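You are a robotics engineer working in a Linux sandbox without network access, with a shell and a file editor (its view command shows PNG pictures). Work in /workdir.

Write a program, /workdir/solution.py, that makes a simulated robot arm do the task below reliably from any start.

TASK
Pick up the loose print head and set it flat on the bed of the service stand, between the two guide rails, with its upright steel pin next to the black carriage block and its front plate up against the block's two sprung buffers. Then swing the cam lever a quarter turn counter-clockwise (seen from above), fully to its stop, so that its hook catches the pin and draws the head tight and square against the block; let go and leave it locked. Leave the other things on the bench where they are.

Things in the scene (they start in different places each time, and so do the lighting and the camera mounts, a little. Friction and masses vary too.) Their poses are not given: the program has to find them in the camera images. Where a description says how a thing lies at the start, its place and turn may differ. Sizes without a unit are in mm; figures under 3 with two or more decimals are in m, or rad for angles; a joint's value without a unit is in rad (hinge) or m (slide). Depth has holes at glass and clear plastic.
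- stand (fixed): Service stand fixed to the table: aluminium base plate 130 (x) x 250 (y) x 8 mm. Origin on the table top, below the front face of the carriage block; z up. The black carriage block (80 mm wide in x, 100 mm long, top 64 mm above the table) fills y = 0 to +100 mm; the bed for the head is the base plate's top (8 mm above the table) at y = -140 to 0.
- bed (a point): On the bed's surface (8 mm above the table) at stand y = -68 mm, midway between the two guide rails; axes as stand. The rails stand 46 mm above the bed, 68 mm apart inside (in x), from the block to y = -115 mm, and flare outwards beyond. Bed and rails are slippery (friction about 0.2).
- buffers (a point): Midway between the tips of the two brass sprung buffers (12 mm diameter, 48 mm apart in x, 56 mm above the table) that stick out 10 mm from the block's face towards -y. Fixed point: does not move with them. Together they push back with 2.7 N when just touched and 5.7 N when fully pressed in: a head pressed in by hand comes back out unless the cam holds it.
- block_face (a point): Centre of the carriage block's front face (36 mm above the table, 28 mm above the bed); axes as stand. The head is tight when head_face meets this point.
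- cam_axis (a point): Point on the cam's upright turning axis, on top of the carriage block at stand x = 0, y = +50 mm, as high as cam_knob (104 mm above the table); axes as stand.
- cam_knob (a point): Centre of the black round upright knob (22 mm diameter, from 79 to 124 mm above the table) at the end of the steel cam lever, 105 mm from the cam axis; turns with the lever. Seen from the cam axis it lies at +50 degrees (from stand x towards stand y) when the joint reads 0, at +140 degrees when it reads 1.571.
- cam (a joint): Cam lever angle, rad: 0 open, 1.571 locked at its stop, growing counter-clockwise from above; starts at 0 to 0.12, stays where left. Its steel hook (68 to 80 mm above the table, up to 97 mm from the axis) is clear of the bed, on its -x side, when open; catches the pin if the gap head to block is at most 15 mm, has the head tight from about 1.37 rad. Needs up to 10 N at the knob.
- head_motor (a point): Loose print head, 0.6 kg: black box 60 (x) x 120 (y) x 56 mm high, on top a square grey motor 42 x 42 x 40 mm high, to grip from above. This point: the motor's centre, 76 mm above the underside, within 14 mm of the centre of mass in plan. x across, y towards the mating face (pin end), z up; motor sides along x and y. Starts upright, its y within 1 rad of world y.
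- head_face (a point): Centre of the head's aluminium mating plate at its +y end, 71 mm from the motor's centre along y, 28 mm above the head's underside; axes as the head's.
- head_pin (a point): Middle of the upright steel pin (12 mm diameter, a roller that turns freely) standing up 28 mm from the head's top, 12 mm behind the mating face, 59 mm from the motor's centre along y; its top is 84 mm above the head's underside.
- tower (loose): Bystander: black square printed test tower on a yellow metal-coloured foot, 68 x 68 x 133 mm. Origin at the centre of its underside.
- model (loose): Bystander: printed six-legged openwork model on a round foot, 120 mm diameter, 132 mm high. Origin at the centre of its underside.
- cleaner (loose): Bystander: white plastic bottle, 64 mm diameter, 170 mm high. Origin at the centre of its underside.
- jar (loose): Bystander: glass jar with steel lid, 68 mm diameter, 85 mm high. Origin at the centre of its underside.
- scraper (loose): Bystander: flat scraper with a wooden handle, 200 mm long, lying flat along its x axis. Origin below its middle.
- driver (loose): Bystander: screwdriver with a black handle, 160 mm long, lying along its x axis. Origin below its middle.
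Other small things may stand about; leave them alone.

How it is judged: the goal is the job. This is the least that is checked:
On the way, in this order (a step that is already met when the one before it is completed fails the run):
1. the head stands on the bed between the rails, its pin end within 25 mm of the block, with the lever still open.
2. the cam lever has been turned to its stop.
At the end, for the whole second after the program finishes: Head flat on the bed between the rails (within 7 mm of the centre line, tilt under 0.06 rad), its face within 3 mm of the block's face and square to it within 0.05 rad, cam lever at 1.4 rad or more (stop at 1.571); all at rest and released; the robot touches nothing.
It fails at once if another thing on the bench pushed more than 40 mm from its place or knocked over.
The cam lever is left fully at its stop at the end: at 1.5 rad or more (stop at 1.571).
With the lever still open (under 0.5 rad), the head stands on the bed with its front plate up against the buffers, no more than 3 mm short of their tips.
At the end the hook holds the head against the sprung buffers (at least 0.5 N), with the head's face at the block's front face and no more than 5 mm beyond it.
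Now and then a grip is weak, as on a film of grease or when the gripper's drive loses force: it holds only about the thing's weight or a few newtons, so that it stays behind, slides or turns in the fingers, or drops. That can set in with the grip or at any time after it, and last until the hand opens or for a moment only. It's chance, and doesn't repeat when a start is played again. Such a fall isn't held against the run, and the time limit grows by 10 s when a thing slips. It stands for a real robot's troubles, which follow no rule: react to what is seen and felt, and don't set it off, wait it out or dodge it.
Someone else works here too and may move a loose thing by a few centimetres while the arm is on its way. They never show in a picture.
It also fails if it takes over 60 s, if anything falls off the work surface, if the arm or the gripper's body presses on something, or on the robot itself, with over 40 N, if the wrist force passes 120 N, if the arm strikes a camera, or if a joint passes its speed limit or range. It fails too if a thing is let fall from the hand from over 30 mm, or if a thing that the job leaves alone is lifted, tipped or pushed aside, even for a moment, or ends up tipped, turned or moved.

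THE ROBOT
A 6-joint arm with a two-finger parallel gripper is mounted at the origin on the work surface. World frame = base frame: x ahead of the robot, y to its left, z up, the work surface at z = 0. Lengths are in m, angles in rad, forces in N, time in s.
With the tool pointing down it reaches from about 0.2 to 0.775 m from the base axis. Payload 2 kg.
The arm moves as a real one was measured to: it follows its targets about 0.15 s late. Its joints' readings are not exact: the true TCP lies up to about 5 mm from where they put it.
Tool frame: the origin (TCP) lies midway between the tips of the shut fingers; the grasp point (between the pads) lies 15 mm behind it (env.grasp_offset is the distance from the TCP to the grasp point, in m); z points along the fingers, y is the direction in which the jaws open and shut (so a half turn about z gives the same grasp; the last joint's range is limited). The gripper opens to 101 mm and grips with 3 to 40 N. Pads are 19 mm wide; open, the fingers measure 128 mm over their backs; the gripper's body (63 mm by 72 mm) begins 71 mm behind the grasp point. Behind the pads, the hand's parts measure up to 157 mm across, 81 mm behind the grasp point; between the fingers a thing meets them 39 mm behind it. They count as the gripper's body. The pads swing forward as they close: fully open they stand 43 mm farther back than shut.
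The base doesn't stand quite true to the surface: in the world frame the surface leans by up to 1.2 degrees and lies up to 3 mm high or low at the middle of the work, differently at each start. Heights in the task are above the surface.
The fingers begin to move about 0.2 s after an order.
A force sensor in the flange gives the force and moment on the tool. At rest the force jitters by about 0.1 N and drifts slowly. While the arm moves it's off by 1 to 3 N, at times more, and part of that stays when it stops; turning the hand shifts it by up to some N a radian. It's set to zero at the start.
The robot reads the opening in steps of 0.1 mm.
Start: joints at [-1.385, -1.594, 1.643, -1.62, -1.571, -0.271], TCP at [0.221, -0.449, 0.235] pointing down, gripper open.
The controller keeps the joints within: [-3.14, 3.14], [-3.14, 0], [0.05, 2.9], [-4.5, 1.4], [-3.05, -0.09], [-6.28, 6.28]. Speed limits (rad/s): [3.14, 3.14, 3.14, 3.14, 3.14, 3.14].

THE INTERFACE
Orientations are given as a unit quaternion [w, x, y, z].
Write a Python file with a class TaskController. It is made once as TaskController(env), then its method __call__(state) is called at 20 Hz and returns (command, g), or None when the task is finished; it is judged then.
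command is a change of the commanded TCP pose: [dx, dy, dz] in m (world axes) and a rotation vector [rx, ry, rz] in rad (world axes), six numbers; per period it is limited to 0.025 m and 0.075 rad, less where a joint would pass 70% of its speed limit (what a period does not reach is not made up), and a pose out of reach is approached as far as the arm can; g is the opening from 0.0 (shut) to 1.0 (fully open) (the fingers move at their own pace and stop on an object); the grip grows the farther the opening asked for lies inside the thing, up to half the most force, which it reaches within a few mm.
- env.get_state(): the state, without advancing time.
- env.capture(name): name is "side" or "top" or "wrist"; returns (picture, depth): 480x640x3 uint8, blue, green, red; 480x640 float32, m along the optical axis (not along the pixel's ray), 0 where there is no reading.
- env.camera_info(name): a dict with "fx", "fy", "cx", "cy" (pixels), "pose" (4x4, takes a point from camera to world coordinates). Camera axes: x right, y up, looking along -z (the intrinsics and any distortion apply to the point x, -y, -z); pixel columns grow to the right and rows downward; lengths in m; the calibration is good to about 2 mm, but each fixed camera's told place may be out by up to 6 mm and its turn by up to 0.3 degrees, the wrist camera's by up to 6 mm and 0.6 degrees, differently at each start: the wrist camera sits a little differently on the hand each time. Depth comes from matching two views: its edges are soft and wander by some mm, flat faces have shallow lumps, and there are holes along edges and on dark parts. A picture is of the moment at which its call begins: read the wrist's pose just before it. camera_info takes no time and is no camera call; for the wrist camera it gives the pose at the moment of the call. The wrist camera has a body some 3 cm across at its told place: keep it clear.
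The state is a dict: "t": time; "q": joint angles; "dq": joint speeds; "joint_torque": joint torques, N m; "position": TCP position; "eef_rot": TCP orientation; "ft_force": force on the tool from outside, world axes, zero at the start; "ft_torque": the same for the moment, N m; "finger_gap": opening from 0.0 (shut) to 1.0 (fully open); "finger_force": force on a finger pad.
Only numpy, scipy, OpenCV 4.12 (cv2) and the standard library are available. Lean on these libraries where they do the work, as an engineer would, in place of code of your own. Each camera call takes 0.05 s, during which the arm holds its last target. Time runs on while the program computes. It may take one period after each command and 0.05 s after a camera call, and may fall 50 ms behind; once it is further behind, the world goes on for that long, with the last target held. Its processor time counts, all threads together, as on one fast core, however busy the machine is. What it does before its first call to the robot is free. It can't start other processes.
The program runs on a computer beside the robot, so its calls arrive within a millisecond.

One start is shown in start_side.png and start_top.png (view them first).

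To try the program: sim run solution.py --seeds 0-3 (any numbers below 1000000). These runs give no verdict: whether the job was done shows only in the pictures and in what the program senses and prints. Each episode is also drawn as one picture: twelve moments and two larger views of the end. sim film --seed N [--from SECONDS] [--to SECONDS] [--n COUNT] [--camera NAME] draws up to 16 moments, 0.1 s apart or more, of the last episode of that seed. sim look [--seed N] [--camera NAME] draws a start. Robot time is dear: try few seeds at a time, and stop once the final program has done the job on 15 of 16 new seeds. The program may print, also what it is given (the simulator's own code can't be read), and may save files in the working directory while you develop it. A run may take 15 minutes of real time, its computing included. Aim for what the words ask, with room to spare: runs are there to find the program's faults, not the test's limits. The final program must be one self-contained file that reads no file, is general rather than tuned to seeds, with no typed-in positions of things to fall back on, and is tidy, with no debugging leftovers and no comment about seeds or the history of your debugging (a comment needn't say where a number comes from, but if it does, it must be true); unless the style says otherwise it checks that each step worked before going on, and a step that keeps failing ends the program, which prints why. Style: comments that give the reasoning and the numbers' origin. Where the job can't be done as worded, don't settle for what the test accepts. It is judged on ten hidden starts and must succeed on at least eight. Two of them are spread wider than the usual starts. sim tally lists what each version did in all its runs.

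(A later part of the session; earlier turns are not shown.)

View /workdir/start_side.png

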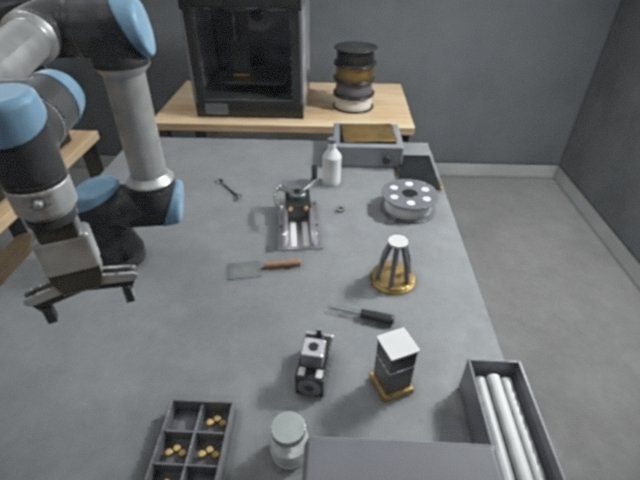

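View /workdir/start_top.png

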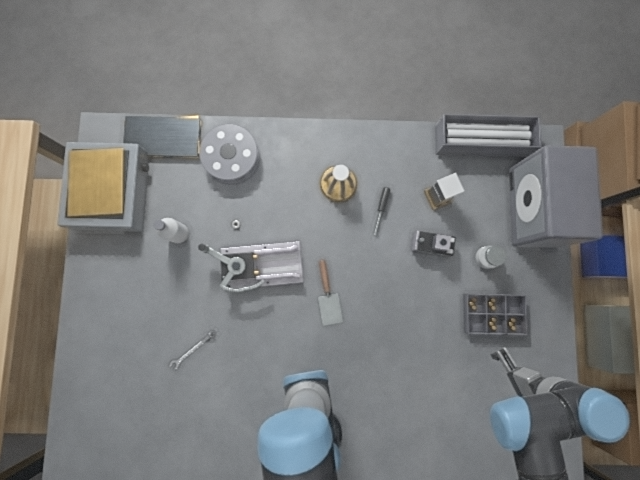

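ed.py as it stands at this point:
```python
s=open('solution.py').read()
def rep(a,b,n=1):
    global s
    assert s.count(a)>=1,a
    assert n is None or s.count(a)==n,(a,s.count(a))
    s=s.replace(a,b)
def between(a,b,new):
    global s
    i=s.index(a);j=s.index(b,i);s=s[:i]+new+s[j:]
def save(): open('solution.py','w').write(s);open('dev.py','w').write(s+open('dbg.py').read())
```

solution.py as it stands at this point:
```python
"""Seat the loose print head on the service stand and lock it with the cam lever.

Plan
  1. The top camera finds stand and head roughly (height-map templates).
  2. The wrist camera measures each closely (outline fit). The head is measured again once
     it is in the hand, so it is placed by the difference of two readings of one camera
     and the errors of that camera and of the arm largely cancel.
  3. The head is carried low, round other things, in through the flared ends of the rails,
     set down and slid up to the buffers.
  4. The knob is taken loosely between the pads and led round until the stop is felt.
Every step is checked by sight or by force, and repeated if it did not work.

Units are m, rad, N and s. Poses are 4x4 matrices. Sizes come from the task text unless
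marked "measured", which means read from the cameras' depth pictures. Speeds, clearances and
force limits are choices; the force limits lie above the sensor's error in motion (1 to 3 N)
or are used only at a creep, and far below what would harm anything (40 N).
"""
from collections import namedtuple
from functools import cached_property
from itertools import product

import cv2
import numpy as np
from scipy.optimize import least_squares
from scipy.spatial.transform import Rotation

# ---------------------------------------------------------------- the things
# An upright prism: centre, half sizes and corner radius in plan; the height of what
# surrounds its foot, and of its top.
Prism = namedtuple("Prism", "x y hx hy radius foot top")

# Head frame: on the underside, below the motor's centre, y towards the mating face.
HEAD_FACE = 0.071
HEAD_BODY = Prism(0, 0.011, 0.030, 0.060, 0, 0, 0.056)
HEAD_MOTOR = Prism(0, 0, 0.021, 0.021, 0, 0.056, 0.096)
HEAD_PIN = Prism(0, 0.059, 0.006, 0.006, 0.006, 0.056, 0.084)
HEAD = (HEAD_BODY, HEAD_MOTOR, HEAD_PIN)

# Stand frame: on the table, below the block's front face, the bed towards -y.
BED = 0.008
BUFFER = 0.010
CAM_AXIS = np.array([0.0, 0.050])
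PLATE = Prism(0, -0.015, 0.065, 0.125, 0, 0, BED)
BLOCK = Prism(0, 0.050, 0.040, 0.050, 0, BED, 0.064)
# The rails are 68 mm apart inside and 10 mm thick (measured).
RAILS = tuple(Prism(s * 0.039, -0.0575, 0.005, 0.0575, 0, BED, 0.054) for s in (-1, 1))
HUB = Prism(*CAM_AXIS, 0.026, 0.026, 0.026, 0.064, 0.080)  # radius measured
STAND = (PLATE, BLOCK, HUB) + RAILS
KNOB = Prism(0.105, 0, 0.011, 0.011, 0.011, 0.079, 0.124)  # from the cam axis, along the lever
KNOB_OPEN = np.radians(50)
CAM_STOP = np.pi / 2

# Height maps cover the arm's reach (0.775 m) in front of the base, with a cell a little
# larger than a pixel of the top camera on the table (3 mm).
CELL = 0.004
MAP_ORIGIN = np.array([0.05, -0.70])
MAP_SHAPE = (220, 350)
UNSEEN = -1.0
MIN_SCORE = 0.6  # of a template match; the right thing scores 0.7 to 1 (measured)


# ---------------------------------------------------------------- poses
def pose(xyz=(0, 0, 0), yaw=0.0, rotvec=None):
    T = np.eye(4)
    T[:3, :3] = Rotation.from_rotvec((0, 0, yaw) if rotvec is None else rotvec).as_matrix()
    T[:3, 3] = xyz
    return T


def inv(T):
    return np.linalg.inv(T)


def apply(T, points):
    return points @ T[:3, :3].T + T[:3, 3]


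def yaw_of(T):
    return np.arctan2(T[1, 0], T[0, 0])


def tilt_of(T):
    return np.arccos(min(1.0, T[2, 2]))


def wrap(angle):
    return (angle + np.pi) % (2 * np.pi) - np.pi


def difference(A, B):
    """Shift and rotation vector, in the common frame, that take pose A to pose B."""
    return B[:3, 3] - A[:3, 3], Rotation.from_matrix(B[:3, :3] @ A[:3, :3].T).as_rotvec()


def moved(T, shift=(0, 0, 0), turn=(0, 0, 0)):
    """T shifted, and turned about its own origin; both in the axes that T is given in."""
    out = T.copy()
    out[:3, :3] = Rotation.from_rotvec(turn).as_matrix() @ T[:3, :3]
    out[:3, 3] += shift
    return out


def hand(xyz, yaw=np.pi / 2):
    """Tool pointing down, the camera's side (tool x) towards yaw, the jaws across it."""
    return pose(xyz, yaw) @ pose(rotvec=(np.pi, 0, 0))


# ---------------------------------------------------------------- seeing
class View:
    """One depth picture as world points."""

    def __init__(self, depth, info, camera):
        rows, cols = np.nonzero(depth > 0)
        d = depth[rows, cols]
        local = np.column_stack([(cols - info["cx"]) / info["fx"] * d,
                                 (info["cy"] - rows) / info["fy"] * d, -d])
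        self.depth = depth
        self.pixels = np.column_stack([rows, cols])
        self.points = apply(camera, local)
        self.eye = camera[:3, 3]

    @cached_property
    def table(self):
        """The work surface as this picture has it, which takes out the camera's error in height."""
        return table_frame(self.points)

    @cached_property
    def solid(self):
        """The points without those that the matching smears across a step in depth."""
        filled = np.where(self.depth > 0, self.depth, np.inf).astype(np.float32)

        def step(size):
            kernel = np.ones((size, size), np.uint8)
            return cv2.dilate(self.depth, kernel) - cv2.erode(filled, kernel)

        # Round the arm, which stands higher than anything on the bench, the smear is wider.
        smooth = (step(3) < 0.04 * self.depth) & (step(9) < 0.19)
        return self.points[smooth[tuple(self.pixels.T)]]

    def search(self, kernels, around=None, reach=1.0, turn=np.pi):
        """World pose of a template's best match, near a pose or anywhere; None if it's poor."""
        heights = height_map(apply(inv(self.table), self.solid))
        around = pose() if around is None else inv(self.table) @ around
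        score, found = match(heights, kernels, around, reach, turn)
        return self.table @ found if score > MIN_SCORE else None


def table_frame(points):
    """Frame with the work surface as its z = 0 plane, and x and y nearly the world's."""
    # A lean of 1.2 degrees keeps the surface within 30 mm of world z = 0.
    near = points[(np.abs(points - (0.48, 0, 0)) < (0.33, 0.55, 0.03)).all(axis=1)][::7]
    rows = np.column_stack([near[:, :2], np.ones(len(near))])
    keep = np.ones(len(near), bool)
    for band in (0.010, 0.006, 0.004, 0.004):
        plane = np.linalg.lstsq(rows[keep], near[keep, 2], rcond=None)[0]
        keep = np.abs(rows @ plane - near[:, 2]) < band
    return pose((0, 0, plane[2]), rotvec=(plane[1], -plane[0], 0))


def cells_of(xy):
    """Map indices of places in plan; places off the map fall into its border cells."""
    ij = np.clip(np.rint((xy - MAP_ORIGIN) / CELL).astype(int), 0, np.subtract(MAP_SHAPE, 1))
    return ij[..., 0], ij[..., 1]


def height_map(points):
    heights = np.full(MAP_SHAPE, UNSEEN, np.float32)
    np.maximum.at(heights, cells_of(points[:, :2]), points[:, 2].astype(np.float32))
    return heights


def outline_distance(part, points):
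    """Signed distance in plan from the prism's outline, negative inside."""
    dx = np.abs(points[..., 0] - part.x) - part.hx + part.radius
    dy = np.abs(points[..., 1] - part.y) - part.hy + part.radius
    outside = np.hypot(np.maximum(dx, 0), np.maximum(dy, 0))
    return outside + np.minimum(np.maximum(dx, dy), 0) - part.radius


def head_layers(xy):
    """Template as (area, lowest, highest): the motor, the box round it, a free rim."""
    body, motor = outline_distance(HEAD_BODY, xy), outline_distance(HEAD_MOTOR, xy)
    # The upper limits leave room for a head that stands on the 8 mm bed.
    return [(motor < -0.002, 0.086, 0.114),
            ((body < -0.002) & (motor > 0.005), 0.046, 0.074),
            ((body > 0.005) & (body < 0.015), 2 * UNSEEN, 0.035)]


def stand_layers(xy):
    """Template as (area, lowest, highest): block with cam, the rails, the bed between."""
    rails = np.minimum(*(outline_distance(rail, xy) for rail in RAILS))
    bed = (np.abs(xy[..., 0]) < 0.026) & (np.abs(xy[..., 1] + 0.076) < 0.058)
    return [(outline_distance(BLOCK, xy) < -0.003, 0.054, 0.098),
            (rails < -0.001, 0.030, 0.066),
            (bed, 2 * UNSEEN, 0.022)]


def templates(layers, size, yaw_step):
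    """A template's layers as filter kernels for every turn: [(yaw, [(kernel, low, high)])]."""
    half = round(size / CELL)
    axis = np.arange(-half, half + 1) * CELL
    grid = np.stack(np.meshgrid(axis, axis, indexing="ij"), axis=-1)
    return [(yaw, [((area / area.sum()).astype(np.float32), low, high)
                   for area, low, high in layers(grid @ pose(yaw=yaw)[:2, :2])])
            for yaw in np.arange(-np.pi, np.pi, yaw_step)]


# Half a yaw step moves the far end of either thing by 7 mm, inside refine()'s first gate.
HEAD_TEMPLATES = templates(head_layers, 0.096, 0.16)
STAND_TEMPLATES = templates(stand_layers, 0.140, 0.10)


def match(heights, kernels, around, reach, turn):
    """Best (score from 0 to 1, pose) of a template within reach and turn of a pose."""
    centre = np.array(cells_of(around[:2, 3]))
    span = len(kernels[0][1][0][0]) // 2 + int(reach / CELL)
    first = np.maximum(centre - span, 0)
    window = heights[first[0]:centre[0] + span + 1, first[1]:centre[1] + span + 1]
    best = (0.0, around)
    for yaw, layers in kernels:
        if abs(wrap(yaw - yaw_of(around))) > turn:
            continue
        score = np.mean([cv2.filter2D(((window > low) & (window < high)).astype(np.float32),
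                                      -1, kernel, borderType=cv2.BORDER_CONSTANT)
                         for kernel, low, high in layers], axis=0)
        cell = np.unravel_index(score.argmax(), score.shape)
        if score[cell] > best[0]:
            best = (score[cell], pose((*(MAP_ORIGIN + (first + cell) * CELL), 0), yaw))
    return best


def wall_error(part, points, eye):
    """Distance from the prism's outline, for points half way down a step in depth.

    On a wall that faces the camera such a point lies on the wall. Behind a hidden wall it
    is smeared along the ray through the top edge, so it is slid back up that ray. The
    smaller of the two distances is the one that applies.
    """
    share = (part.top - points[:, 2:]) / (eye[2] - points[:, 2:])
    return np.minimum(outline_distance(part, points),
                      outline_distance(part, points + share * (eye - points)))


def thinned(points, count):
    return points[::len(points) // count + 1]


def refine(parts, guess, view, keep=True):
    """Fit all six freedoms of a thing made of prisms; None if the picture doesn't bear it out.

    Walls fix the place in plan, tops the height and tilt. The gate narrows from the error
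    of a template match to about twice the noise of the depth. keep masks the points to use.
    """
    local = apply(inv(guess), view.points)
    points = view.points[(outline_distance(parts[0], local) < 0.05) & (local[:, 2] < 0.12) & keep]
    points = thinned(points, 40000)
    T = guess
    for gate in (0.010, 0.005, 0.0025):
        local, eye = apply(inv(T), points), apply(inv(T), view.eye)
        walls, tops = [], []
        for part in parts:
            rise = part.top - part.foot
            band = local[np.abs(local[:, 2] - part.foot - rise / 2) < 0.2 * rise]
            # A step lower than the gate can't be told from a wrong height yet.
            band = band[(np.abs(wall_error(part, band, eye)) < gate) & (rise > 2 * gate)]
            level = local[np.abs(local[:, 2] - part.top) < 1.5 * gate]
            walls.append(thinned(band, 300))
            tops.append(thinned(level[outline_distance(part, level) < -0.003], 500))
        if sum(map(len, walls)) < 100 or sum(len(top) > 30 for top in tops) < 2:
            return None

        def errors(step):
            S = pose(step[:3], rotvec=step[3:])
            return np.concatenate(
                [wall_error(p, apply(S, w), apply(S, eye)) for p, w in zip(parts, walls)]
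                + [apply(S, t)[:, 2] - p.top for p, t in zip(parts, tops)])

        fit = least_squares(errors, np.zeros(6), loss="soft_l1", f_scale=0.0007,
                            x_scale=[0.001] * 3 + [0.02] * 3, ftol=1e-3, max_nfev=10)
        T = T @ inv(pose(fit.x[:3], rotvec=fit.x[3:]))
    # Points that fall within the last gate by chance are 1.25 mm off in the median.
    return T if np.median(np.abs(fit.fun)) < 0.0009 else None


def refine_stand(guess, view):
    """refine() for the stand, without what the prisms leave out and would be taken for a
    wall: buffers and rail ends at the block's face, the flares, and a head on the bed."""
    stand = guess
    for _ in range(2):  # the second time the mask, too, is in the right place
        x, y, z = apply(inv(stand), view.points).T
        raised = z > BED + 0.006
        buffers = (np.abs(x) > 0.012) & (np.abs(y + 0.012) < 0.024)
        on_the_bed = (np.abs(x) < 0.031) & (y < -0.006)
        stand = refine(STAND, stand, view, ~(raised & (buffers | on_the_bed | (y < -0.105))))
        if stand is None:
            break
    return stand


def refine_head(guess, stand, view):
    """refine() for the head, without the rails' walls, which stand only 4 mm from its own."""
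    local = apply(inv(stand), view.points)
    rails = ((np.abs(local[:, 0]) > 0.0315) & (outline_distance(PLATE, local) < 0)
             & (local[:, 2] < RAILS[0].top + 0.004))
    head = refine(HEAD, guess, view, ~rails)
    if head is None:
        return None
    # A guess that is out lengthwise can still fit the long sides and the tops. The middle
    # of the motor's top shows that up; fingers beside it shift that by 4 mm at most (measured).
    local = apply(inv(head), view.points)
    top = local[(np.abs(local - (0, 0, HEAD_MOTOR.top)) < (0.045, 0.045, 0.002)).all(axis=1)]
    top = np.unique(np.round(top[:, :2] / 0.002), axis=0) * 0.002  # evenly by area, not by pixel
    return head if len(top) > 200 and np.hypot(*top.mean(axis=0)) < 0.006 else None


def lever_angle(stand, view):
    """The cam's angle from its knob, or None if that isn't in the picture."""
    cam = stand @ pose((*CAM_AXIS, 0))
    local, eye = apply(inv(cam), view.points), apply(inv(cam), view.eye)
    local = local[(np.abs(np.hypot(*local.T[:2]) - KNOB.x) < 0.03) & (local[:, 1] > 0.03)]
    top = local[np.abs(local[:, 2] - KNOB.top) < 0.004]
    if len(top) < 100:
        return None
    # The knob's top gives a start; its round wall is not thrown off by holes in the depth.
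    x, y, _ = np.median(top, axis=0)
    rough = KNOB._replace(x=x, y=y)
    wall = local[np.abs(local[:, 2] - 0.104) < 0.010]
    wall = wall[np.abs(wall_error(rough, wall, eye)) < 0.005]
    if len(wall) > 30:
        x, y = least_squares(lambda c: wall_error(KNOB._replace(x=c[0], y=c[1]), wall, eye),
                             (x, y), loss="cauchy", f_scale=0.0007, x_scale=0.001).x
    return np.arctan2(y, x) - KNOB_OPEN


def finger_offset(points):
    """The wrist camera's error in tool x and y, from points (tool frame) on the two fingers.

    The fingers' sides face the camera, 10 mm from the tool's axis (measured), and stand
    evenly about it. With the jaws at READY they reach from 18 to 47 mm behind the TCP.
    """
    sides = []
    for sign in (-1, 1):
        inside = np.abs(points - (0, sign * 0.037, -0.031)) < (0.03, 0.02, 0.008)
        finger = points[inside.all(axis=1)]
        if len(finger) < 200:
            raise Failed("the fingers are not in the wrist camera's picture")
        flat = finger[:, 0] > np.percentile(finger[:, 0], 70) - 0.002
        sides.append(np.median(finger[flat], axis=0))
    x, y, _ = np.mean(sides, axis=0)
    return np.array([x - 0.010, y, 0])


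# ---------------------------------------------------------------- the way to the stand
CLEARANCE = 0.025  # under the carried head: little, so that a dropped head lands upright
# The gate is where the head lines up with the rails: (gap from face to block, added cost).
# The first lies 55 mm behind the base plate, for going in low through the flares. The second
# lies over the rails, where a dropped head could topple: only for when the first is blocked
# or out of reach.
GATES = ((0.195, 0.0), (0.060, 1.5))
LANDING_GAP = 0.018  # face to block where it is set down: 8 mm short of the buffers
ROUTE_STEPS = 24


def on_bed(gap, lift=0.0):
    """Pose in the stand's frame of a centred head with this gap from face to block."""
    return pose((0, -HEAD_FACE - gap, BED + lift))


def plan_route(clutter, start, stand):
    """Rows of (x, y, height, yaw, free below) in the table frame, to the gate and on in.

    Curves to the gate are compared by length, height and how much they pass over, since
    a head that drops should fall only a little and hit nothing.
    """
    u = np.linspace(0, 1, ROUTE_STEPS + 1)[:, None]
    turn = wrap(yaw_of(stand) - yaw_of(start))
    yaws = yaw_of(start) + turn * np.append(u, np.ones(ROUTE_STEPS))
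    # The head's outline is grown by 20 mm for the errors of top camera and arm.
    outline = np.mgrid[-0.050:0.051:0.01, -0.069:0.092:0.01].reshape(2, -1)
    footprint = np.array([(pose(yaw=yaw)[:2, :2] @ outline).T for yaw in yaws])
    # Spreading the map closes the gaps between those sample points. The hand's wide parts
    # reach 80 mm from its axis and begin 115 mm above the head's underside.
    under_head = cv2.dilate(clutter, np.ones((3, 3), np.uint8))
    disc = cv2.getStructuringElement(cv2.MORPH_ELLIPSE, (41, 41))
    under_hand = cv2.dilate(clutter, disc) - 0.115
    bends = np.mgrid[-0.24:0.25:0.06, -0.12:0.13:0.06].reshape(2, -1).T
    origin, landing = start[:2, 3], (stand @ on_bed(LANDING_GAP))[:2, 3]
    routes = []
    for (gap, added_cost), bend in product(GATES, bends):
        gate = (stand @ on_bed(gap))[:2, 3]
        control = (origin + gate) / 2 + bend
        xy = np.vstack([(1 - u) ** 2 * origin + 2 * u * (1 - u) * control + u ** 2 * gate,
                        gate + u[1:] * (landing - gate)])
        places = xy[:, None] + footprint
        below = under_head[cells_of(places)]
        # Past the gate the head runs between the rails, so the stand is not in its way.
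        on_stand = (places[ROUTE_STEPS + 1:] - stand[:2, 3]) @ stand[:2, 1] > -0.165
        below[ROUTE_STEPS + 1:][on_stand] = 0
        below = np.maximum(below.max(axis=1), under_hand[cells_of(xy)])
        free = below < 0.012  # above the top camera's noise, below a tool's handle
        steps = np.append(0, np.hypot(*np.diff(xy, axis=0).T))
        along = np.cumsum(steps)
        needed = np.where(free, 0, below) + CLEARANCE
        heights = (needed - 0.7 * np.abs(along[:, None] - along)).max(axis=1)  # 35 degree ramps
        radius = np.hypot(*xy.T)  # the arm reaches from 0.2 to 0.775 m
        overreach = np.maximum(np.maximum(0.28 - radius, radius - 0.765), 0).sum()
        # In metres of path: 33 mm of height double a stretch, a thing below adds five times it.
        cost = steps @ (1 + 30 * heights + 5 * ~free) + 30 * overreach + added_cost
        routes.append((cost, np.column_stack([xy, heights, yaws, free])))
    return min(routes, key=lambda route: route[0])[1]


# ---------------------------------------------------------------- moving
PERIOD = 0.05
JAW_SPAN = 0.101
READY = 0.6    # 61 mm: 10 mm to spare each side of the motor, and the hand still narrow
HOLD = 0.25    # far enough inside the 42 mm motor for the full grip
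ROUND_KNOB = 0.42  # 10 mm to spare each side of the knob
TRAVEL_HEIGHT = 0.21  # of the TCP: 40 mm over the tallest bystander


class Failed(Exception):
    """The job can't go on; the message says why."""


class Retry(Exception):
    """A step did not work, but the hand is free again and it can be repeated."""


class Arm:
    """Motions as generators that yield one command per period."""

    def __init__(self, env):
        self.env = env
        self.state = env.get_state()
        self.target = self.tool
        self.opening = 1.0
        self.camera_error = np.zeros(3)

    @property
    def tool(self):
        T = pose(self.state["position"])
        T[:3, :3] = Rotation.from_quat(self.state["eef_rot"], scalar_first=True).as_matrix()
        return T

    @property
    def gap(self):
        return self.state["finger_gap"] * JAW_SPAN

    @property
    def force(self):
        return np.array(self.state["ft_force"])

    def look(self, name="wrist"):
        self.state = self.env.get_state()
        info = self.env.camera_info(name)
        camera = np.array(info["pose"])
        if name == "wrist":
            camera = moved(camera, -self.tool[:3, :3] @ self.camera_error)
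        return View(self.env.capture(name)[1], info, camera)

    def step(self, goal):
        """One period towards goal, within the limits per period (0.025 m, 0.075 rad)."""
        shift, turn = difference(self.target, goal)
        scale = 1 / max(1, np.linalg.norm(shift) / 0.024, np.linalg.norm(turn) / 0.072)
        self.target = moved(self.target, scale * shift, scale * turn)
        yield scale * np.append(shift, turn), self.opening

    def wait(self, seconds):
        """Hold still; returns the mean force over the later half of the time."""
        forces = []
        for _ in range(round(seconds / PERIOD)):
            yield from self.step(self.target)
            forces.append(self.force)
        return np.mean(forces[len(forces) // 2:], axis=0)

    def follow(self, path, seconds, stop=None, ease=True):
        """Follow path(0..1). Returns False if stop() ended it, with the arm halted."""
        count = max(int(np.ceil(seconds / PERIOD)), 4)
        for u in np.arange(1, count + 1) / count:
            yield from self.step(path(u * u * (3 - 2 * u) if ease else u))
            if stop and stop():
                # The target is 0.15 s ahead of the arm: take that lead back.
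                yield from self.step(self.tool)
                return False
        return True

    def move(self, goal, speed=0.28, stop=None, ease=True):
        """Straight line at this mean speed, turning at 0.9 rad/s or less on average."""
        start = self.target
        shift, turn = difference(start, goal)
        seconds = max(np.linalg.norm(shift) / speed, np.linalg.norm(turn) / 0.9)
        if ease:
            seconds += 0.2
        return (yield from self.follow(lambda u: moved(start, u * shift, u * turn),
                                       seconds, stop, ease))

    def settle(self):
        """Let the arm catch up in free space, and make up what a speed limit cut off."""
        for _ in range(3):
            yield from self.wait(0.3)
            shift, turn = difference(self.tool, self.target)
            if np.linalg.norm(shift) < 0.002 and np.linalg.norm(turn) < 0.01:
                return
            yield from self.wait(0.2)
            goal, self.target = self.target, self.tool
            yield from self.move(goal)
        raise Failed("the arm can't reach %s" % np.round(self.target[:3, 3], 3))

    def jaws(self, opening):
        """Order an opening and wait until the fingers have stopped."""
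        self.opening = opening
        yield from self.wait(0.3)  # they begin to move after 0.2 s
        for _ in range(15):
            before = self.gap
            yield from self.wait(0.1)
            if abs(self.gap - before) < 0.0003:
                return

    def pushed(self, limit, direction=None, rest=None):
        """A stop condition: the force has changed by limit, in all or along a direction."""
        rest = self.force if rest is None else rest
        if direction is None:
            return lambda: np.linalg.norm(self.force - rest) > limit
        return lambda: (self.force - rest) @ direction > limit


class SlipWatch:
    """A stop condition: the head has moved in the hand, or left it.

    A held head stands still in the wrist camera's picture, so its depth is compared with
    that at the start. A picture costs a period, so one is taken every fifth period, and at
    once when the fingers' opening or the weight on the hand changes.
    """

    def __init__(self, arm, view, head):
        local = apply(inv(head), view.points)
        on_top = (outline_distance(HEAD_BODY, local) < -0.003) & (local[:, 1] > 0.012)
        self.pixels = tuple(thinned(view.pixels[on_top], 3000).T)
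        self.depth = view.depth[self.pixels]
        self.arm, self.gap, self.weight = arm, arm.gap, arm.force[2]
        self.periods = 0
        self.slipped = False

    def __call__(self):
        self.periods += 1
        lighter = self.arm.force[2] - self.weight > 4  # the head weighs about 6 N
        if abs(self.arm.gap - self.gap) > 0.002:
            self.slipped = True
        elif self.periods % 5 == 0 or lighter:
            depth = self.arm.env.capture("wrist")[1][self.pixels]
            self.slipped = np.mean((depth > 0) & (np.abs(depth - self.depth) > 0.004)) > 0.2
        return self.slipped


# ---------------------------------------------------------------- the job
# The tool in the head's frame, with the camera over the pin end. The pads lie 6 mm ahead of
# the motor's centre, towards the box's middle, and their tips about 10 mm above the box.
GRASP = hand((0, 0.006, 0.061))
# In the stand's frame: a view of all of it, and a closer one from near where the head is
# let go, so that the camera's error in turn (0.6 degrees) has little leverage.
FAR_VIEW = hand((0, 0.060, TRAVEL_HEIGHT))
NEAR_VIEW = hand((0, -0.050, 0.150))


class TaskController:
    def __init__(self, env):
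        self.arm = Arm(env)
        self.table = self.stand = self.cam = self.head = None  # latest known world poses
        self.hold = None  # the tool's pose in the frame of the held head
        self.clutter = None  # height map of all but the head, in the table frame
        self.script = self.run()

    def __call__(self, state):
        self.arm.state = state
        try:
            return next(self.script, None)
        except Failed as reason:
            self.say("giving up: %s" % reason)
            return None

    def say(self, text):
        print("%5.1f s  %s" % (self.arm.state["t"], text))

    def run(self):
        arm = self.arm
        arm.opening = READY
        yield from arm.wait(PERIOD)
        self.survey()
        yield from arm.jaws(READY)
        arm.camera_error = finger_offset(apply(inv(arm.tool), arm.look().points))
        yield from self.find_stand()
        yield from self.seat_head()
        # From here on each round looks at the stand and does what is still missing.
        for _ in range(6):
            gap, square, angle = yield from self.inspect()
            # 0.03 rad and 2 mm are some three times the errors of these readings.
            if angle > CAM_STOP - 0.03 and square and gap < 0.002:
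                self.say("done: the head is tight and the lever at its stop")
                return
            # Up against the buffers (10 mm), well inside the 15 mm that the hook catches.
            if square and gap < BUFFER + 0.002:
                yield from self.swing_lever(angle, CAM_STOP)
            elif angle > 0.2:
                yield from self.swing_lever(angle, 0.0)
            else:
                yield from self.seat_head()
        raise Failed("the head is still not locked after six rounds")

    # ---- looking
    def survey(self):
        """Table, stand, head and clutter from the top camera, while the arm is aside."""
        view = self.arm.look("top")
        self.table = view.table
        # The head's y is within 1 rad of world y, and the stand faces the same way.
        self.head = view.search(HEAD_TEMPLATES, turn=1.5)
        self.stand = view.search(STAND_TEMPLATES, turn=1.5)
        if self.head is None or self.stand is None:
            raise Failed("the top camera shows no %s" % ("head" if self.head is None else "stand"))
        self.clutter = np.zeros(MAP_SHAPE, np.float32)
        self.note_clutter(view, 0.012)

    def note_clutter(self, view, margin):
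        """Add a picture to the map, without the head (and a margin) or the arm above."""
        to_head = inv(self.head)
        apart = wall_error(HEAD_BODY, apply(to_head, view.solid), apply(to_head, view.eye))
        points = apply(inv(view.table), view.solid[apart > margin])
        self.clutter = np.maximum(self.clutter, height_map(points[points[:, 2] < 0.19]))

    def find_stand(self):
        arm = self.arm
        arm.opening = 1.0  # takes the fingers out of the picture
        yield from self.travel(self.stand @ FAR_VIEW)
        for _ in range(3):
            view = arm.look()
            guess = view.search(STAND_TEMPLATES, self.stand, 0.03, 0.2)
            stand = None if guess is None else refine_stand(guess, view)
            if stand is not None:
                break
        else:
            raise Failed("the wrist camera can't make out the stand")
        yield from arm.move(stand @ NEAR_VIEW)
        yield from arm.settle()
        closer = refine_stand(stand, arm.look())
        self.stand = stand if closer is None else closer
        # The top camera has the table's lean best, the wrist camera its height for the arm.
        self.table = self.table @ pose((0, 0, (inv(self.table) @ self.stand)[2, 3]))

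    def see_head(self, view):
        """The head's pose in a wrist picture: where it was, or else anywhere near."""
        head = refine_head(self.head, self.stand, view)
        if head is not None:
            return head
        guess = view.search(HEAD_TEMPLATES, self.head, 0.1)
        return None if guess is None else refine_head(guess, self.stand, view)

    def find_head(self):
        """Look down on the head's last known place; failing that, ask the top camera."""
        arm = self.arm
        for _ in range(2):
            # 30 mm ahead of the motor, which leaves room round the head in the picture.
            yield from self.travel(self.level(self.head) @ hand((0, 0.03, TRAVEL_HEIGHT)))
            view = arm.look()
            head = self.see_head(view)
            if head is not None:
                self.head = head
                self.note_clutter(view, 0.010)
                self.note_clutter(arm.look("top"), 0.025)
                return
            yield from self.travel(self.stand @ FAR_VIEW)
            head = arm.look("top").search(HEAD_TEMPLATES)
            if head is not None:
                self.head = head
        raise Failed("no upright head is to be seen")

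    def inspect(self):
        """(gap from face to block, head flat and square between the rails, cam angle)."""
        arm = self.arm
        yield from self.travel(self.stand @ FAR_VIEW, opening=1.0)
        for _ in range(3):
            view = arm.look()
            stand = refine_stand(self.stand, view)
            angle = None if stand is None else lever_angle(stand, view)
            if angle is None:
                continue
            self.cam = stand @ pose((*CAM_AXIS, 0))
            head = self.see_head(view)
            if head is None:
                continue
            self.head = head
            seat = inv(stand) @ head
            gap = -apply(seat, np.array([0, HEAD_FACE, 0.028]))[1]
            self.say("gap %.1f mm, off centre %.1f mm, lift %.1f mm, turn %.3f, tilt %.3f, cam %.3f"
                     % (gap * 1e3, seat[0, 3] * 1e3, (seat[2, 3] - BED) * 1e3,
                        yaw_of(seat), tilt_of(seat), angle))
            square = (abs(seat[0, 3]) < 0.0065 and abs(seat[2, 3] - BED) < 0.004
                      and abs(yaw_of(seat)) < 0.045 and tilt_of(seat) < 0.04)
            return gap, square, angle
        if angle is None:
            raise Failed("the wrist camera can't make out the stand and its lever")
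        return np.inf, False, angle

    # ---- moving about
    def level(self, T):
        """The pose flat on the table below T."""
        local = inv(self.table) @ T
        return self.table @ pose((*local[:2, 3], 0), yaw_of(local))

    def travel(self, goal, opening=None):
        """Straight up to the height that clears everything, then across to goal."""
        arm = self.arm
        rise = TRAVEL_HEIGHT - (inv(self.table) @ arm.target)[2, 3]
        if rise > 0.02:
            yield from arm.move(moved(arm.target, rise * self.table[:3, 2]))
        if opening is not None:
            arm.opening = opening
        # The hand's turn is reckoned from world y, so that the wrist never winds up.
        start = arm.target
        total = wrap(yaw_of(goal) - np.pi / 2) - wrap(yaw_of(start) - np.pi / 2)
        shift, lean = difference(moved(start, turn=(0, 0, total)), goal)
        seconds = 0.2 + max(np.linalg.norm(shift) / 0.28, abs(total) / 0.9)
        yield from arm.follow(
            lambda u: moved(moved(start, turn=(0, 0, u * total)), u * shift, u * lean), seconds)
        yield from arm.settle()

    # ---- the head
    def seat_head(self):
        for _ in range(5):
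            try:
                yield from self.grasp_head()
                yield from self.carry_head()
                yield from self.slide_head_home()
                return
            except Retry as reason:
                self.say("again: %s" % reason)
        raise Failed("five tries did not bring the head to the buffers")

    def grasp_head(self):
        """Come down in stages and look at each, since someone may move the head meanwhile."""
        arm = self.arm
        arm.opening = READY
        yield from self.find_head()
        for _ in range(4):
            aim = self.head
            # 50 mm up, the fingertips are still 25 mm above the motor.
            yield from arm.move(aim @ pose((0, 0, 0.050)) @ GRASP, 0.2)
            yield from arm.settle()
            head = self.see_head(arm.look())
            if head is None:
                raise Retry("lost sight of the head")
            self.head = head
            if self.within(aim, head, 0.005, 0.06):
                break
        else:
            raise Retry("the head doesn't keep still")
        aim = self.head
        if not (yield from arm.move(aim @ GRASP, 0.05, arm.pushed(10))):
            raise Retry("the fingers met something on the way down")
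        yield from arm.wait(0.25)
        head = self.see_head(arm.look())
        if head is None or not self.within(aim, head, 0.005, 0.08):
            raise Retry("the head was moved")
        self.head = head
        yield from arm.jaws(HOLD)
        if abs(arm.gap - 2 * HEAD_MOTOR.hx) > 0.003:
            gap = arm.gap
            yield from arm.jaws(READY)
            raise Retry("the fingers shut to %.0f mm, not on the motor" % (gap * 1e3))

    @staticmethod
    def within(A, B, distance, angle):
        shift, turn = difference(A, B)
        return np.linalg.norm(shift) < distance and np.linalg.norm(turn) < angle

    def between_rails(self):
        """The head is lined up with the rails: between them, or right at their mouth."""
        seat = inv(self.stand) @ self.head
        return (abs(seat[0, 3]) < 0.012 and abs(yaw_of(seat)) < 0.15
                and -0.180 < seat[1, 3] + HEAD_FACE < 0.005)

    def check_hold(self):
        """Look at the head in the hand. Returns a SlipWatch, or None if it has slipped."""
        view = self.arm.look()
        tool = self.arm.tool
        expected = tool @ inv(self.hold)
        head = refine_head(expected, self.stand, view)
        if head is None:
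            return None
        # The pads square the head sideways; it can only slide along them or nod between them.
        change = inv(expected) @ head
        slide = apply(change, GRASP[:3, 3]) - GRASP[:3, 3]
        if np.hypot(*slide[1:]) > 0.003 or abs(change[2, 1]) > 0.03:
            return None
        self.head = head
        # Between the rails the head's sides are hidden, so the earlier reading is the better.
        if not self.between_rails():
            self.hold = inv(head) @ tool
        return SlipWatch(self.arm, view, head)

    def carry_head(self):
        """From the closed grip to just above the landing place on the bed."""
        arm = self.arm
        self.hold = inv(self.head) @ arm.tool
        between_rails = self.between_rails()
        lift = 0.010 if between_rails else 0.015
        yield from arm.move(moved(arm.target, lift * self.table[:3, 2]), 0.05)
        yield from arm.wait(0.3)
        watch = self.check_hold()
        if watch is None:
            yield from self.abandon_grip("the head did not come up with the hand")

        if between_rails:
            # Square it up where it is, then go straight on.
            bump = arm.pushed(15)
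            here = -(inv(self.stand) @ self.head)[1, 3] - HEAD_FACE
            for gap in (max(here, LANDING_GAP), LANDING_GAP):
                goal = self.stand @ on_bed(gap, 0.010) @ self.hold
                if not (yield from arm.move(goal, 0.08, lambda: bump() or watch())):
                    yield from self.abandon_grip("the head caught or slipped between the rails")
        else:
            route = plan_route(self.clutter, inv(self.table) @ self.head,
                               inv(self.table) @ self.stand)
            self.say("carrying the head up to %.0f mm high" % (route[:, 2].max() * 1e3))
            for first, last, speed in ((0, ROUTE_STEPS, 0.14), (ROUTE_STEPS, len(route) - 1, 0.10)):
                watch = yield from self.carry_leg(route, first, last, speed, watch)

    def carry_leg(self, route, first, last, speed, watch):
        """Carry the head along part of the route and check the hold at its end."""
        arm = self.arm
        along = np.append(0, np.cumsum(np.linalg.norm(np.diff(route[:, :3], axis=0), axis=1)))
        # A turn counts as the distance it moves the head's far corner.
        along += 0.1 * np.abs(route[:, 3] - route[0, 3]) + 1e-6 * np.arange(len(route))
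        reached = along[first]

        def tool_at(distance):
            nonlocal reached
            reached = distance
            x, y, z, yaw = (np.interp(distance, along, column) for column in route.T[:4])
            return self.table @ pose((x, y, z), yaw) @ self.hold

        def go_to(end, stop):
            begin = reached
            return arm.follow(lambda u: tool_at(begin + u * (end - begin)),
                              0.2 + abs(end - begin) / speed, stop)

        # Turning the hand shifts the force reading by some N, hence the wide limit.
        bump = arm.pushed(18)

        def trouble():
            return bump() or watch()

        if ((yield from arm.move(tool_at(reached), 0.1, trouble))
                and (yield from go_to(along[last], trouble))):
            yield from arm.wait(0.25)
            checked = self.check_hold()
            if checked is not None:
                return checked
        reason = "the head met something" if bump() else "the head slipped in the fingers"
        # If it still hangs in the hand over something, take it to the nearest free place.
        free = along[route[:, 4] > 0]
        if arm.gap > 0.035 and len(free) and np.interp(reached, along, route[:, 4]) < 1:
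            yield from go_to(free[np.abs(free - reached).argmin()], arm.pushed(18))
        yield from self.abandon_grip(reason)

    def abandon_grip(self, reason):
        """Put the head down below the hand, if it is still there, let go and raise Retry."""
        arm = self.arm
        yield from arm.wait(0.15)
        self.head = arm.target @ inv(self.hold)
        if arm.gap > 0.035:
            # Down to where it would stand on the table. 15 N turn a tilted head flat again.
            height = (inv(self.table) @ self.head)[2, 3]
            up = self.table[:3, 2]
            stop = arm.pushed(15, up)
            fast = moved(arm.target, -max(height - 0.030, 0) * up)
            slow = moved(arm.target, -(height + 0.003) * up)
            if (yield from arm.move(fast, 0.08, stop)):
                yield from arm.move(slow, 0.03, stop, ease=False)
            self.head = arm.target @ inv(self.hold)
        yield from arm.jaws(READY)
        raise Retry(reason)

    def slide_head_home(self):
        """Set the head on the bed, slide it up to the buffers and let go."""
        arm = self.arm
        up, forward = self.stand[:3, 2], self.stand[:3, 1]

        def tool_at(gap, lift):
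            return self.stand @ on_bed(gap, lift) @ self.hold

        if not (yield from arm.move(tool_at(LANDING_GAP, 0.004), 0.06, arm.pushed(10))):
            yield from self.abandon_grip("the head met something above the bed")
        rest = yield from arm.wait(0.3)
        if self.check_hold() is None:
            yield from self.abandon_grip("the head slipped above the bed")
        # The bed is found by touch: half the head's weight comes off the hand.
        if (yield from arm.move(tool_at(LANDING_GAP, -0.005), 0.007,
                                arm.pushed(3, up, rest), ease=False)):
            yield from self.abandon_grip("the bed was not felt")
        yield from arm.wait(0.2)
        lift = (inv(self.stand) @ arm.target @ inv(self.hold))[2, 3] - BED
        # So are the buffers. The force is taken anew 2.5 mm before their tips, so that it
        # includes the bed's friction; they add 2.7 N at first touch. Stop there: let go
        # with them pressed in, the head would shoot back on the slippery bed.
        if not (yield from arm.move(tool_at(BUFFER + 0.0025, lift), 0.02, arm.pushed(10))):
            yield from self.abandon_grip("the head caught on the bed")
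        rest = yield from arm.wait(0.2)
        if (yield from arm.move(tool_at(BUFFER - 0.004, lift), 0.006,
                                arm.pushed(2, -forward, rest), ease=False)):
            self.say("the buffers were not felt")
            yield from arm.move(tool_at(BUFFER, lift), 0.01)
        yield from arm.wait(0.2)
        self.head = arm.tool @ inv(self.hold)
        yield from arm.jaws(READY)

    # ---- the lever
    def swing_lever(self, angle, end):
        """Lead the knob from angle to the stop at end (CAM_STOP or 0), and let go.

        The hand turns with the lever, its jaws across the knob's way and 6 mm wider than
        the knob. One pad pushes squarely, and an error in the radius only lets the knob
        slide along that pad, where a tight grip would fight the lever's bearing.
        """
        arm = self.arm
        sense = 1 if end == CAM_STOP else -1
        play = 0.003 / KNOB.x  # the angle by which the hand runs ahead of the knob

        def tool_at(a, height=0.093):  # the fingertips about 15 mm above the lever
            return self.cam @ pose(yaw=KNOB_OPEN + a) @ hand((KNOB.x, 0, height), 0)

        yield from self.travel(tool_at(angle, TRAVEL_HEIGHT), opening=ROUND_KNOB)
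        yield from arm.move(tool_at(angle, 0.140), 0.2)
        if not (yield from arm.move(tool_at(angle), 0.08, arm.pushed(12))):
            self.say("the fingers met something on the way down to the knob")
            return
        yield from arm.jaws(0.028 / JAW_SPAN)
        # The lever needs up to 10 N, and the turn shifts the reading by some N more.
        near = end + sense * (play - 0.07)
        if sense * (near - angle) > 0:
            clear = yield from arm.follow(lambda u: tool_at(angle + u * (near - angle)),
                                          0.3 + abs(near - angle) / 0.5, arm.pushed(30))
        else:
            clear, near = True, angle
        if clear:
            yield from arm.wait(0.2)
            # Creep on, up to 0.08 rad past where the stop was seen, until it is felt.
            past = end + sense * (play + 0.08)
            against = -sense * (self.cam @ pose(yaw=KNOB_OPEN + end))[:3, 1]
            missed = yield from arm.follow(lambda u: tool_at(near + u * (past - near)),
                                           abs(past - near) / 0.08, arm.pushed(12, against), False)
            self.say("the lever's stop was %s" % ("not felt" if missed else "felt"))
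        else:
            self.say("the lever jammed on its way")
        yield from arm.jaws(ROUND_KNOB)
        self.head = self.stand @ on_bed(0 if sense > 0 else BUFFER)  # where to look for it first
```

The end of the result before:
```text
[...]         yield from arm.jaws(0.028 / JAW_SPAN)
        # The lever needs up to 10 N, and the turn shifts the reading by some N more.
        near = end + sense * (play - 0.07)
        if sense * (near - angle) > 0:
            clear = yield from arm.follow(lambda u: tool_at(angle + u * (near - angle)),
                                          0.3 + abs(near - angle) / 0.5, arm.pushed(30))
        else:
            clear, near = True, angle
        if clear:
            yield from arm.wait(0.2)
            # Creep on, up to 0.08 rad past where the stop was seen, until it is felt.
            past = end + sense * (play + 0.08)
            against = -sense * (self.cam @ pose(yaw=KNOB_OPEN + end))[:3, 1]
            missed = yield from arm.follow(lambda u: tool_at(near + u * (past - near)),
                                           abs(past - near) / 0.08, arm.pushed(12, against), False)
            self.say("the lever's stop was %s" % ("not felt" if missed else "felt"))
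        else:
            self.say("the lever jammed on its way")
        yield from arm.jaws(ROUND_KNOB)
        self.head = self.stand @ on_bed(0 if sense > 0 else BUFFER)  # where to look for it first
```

```bash
cd /workdir; python3 - <<'E'
from ed import *
rep("""is taken every fifth period, and at
    once when the fingers' opening or the weight on the hand changes.""","""is taken every fifth period, and at
    once when the hand gets lighter. A change in the fingers' opening is a slip by itself.""")
rep("""            # Down to where it would stand on the table. 15 N turn a tilted head flat again.
""","""            # Down to where it would stand on the table, pressing up to 15 N so that a head
            # that hangs tilted is pushed back towards flat before it is let go.
""")
rep("""        # The head's y is within 1 rad of world y, and the stand faces the same way.
        self.head = view.search(HEAD_TEMPLATES, turn=1.5)
        self.stand = view.search(STAND_TEMPLATES, turn=1.5)
""","""        self.head = view.search(HEAD_TEMPLATES, turn=1.5)  # it starts within 1 rad of world y
        self.stand = view.search(STAND_TEMPLATES)
""")
rep("# A step lower than the gate can't be told from a wrong height yet.","# A step that is low next to the gate can't be told from a wrong height yet.")
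rep('''    @staticmethod
    def within(A, B, distance, angle):
        shift, turn = difference(A, B)
        return np.linalg.norm(shift) < distance and np.linalg.norm(turn) < angle

''','')
rep("self.within(","within(",None)
rep("def moved(T,",'''def within(A, B, distance, angle):
    shift, turn = difference(A, B)
    return np.linalg.norm(shift) < distance and np.linalg.norm(turn) < angle


def moved(T,''')
rep("""            shift, turn = difference(self.tool, self.target)
            if np.linalg.norm(shift) < 0.002 and np.linalg.norm(turn) < 0.01:
""","""            if within(self.tool, self.target, 0.002, 0.01):
""")
rep('"""A step did not work, but the hand is free again and it can be repeated."""','"""A step did not work, but the fingers are open again and it can be repeated."""')
rep("        free = along[route[:, 4] > 0]\n        if arm.gap > 0.035","        free = along[route[:, 4] > 0]\n        if arm.gap > STILL_HELD")
rep("        if arm.gap > 0.035:","        if arm.gap > STILL_HELD:")
rep("ROUND_KNOB = 0.42 ","STILL_HELD = 0.035  # a gap in m: between the motor's width and HOLD, where empty jaws end\nROUND_KNOB = 0.42 ")
save()
E
sim run solution.py --seeds 100-105
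```

```text
seed 100: ran (34.42 s, 1.57 s of it while the program computed)
  peaks (forces smoothed over 0.04 s; joint_speed as a share of its limit): {'wrist_N': 19.2, 'joint_speed': 0.37}
  printed:
     11.9 s  carrying the head up to 43 mm high
     22.2 s  gap 10.1 mm, off centre -0.4 mm, lift 0.1 mm, turn -0.001, tilt 0.005, cam 0.115
     30.2 s  the lever's stop was felt
     32.9 s  gap -0.3 mm, off centre 3.8 mm, lift 0.1 mm, turn 0.003, tilt 0.001, cam 1.573
     32.9 s  done: the head is tight and the lever at its stop
seed 101: ran (39.08 s, 2.58 s of it while the program computed)
  peaks (forces smoothed over 0.04 s; joint_speed as a share of its limit): {'wrist_N': 20.36, 'joint_speed': 0.38}
  printed:
     13.4 s  carrying the head up to 162 mm high
     27.0 s  gap 10.0 mm, off centre 0.4 mm, lift 0.0 mm, turn 0.002, tilt 0.003, cam 0.032
     34.9 s  the lever's stop was felt
     37.6 s  gap 0.3 mm, off centre 3.9 mm, lift 0.0 mm, turn -0.001, tilt 0.003, cam 1.571
     37.6 s  done: the head is tight and the lever at its stop
seed 102: ran (35.88 s, 2.08 s of it while the program computed)
  peaks (forces smoothed over 0.04 s; joint_speed as a share of its limit): {'wrist_N': 16.79, 'joint_speed': 0.38}; upsets: ['head was moved 26 mm at 2.8 s']
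  printed:
     12.3 s  carrying the head up to 25 mm high
     23.8 s  gap 10.4 mm, off centre 0.8 mm, lift 0.4 mm, turn 0.006, tilt 0.007, cam 0.082
     31.7 s  the lever's stop was felt
     34.4 s  gap 0.4 mm, off centre 3.9 mm, lift 0.2 mm, turn -0.003, tilt 0.004, cam 1.571
     34.4 s  done: the head is tight and the lever at its stop
seed 103: ran (37.74 s, 2.39 s of it while the program computed)
  peaks (forces smoothed over 0.04 s; joint_speed as a share of its limit): {'wrist_N': 19.38, 'joint_speed': 0.36}; upsets: ['head was moved 18 mm at 8.7 s']
  printed:
     13.8 s  carrying the head up to 25 mm high
     25.6 s  gap 9.9 mm, off centre -0.0 mm, lift 0.0 mm, turn 0.007, tilt 0.003, cam 0.107
     33.6 s  the lever's stop was felt
     36.3 s  gap 0.2 mm, off centre 4.1 mm, lift 0.0 mm, turn 0.001, tilt 0.002, cam 1.572
     36.3 s  done: the head is tight and the lever at its stop
seed 104: ran (35.36 s, 2.56 s of it while the program computed)
  peaks (forces smoothed over 0.04 s; joint_speed as a share of its limit): {'wrist_N': 19.39, 'joint_speed': 0.48}
  printed:
     12.7 s  carrying the head up to 25 mm high
     23.0 s  gap 10.0 mm, off centre -0.6 mm, lift 0.1 mm, turn -0.005, tilt 0.002, cam 0.043
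     31.2 s  the lever's stop was felt
     33.9 s  gap 0.2 mm, off centre 4.0 mm, lift 0.2 mm, turn 0.004, tilt 0.005, cam 1.574
     33.9 s  done: the head is tight and the lever at its stop
seed 105: ran (36.27 s, 2.42 s of it while the program computed)
  peaks (forces smoothed over 0.04 s; joint_speed as a share of its limit): {'wrist_N': 19.37, 'joint_speed': 0.38}; upsets: ['head was moved 29 mm at 8.9 s']
  printed:
     13.4 s  carrying the head up to 25 mm high
     24.1 s  gap 9.9 mm, off centre -0.2 mm, lift 0.2 mm, turn -0.001, tilt 0.002, cam 0.046
     32.1 s  the lever's stop was felt
     34.8 s  gap -0.0 mm, off centre 3.9 mm, lift 0.2 mm, turn -0.003, tilt 0.006, cam 1.571
     34.8 s  done: the head is tight and the lever at its stop
seed 100 drawn, picture: /workdir/pics/film_25_100.png
seed 101 drawn, picture: /workdir/pics/film_25_101.png
seed 102 drawn, picture: /workdir/pics/film_25_102.png
seed 103 drawn, picture: /workdir/pics/film_25_103.png
seed 104 drawn, picture: /workdir/pics/film_25_104.png
seed 105 drawn, picture: /workdir/pics/film_25_105.png
6 run
```

View /workdir/pics/film_25_101.png

```bash
cd /workdir; sim film --seed 101 --from 11 --to 21 --n 9 --camera wrist
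```

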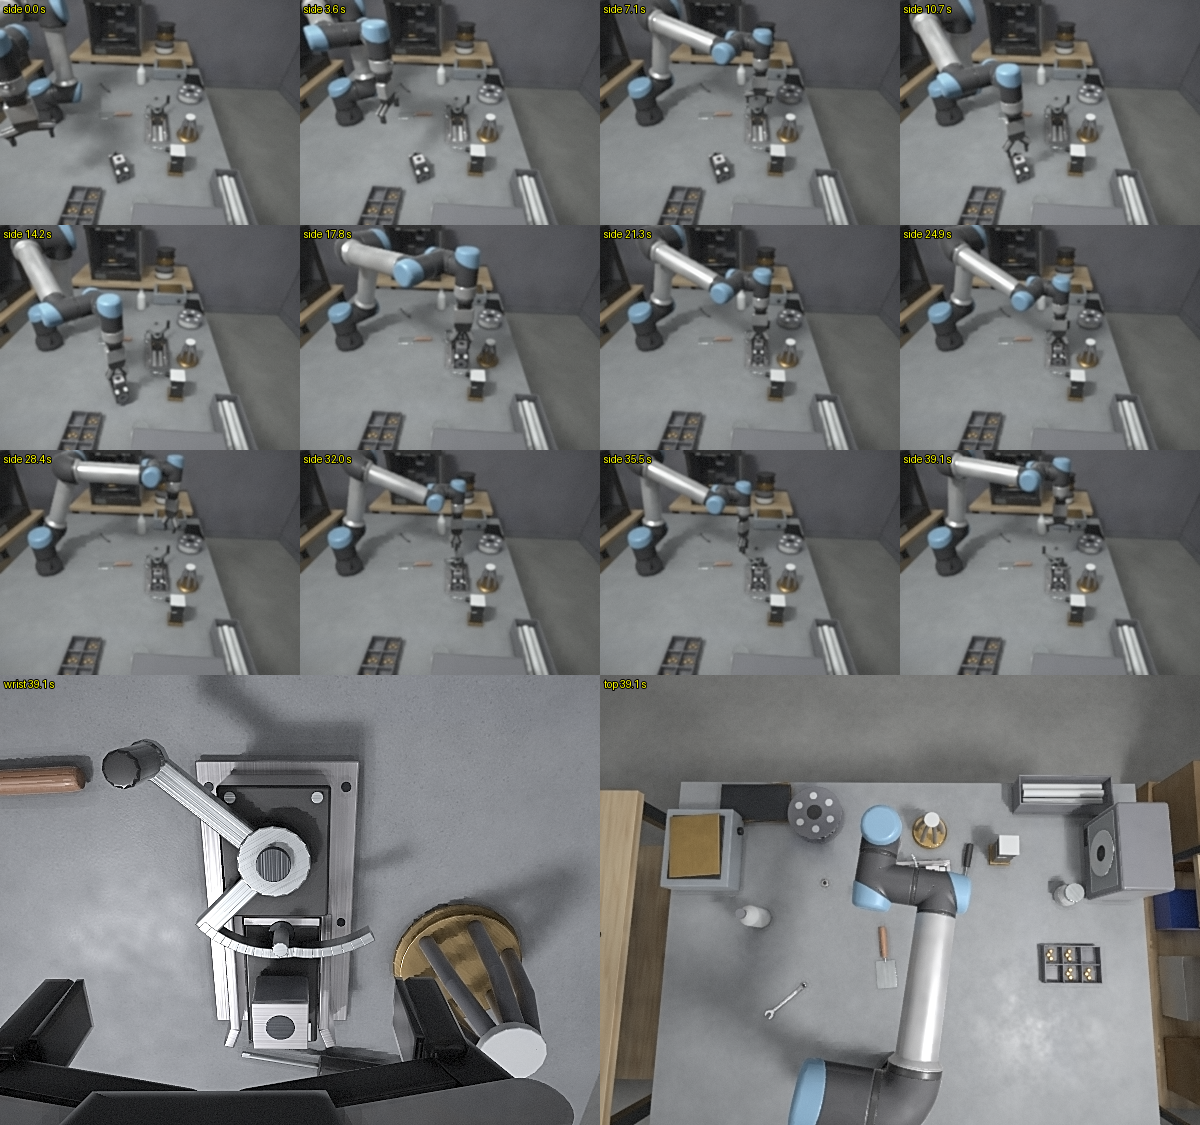

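```text
picture: /workdir/pics/part_1_101.png
```

```bash
cd /workdir; export OPENBLAS_NUM_THREADS=1; cp solution.py old.py; python3 - <<'E'
from ed import *
rep("""        # In metres of path: 33 mm of height double a stretch, a thing below adds five times it.
        cost = steps @ (1 + 30 * heights + 5 * ~free) + 30 * overreach + added_cost
""","""        # In metres of path. A stretch counts double at 33 mm high and tenfold at 100 mm, from
        # where a dropped head is likely to topple; a thing below adds five times its length.
        cost = steps @ (1 + (30 * heights) ** 2 + 5 * ~free) + 30 * overreach + added_cost
""")
save()
E
cat > t5.py <<'E'
import pickle,glob,old
from solution import *
for f in sorted(glob.glob('data/r_22[4]*')):
    L,P,tb,S,cl=pickle.load(open(f,'rb'))
    k=[l for l in L if 'carry_leg' in l[1]]
    if not k or f<'data/r_2244':continue
    cl=np.pad(cl[:199],((0,MAP_SHAPE[0]-199),(0,0)));s=inv(tb)@S;st=pose((*k[0][2][:2],0),k[0][7]-np.pi/2)
    c2=cl.copy();i,j=cells_of(apply(s,np.array([.07,-.33,0]))[:2]);c2[i-8:i+8,j-8:j+8]=.133
    out=[]
    for c in (cl,c2):
        for fn in (old.plan_route,plan_route):
            r=fn(c,st,s);out.append('h%3d gate%4d'%(r[:,2].max()*1e3,(apply(inv(s),np.r_[r[24,:2],0])[1]+.071)*1e3))
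    print(f,' | '.join(out))
E
python3 t5.py
```

```text
data/r_2244712.pkl h 38 gate-195 | h 38 gate-195 | h158 gate-195 | h 84 gate -60
data/r_2244713.pkl h 55 gate-194 | h 55 gate-194 | h 87 gate -59 | h 87 gate -59
data/r_2244714.pkl h 25 gate-194 | h 25 gate-194 | h158 gate-194 | h 82 gate -59
data/r_2244715.pkl h 25 gate-195 | h 25 gate-195 | h158 gate-195 | h158 gate-195
data/r_2245083.pkl h 25 gate-194 | h 25 gate-194 | h158 gate-194 | h158 gate -59
data/r_2246060.pkl h 55 gate-194 | h 55 gate-194 | h158 gate-194 | h 82 gate -59
data/r_2247001.pkl h 25 gate-195 | h 25 gate-195 | h158 gate-195 | h 85 gate -60
```

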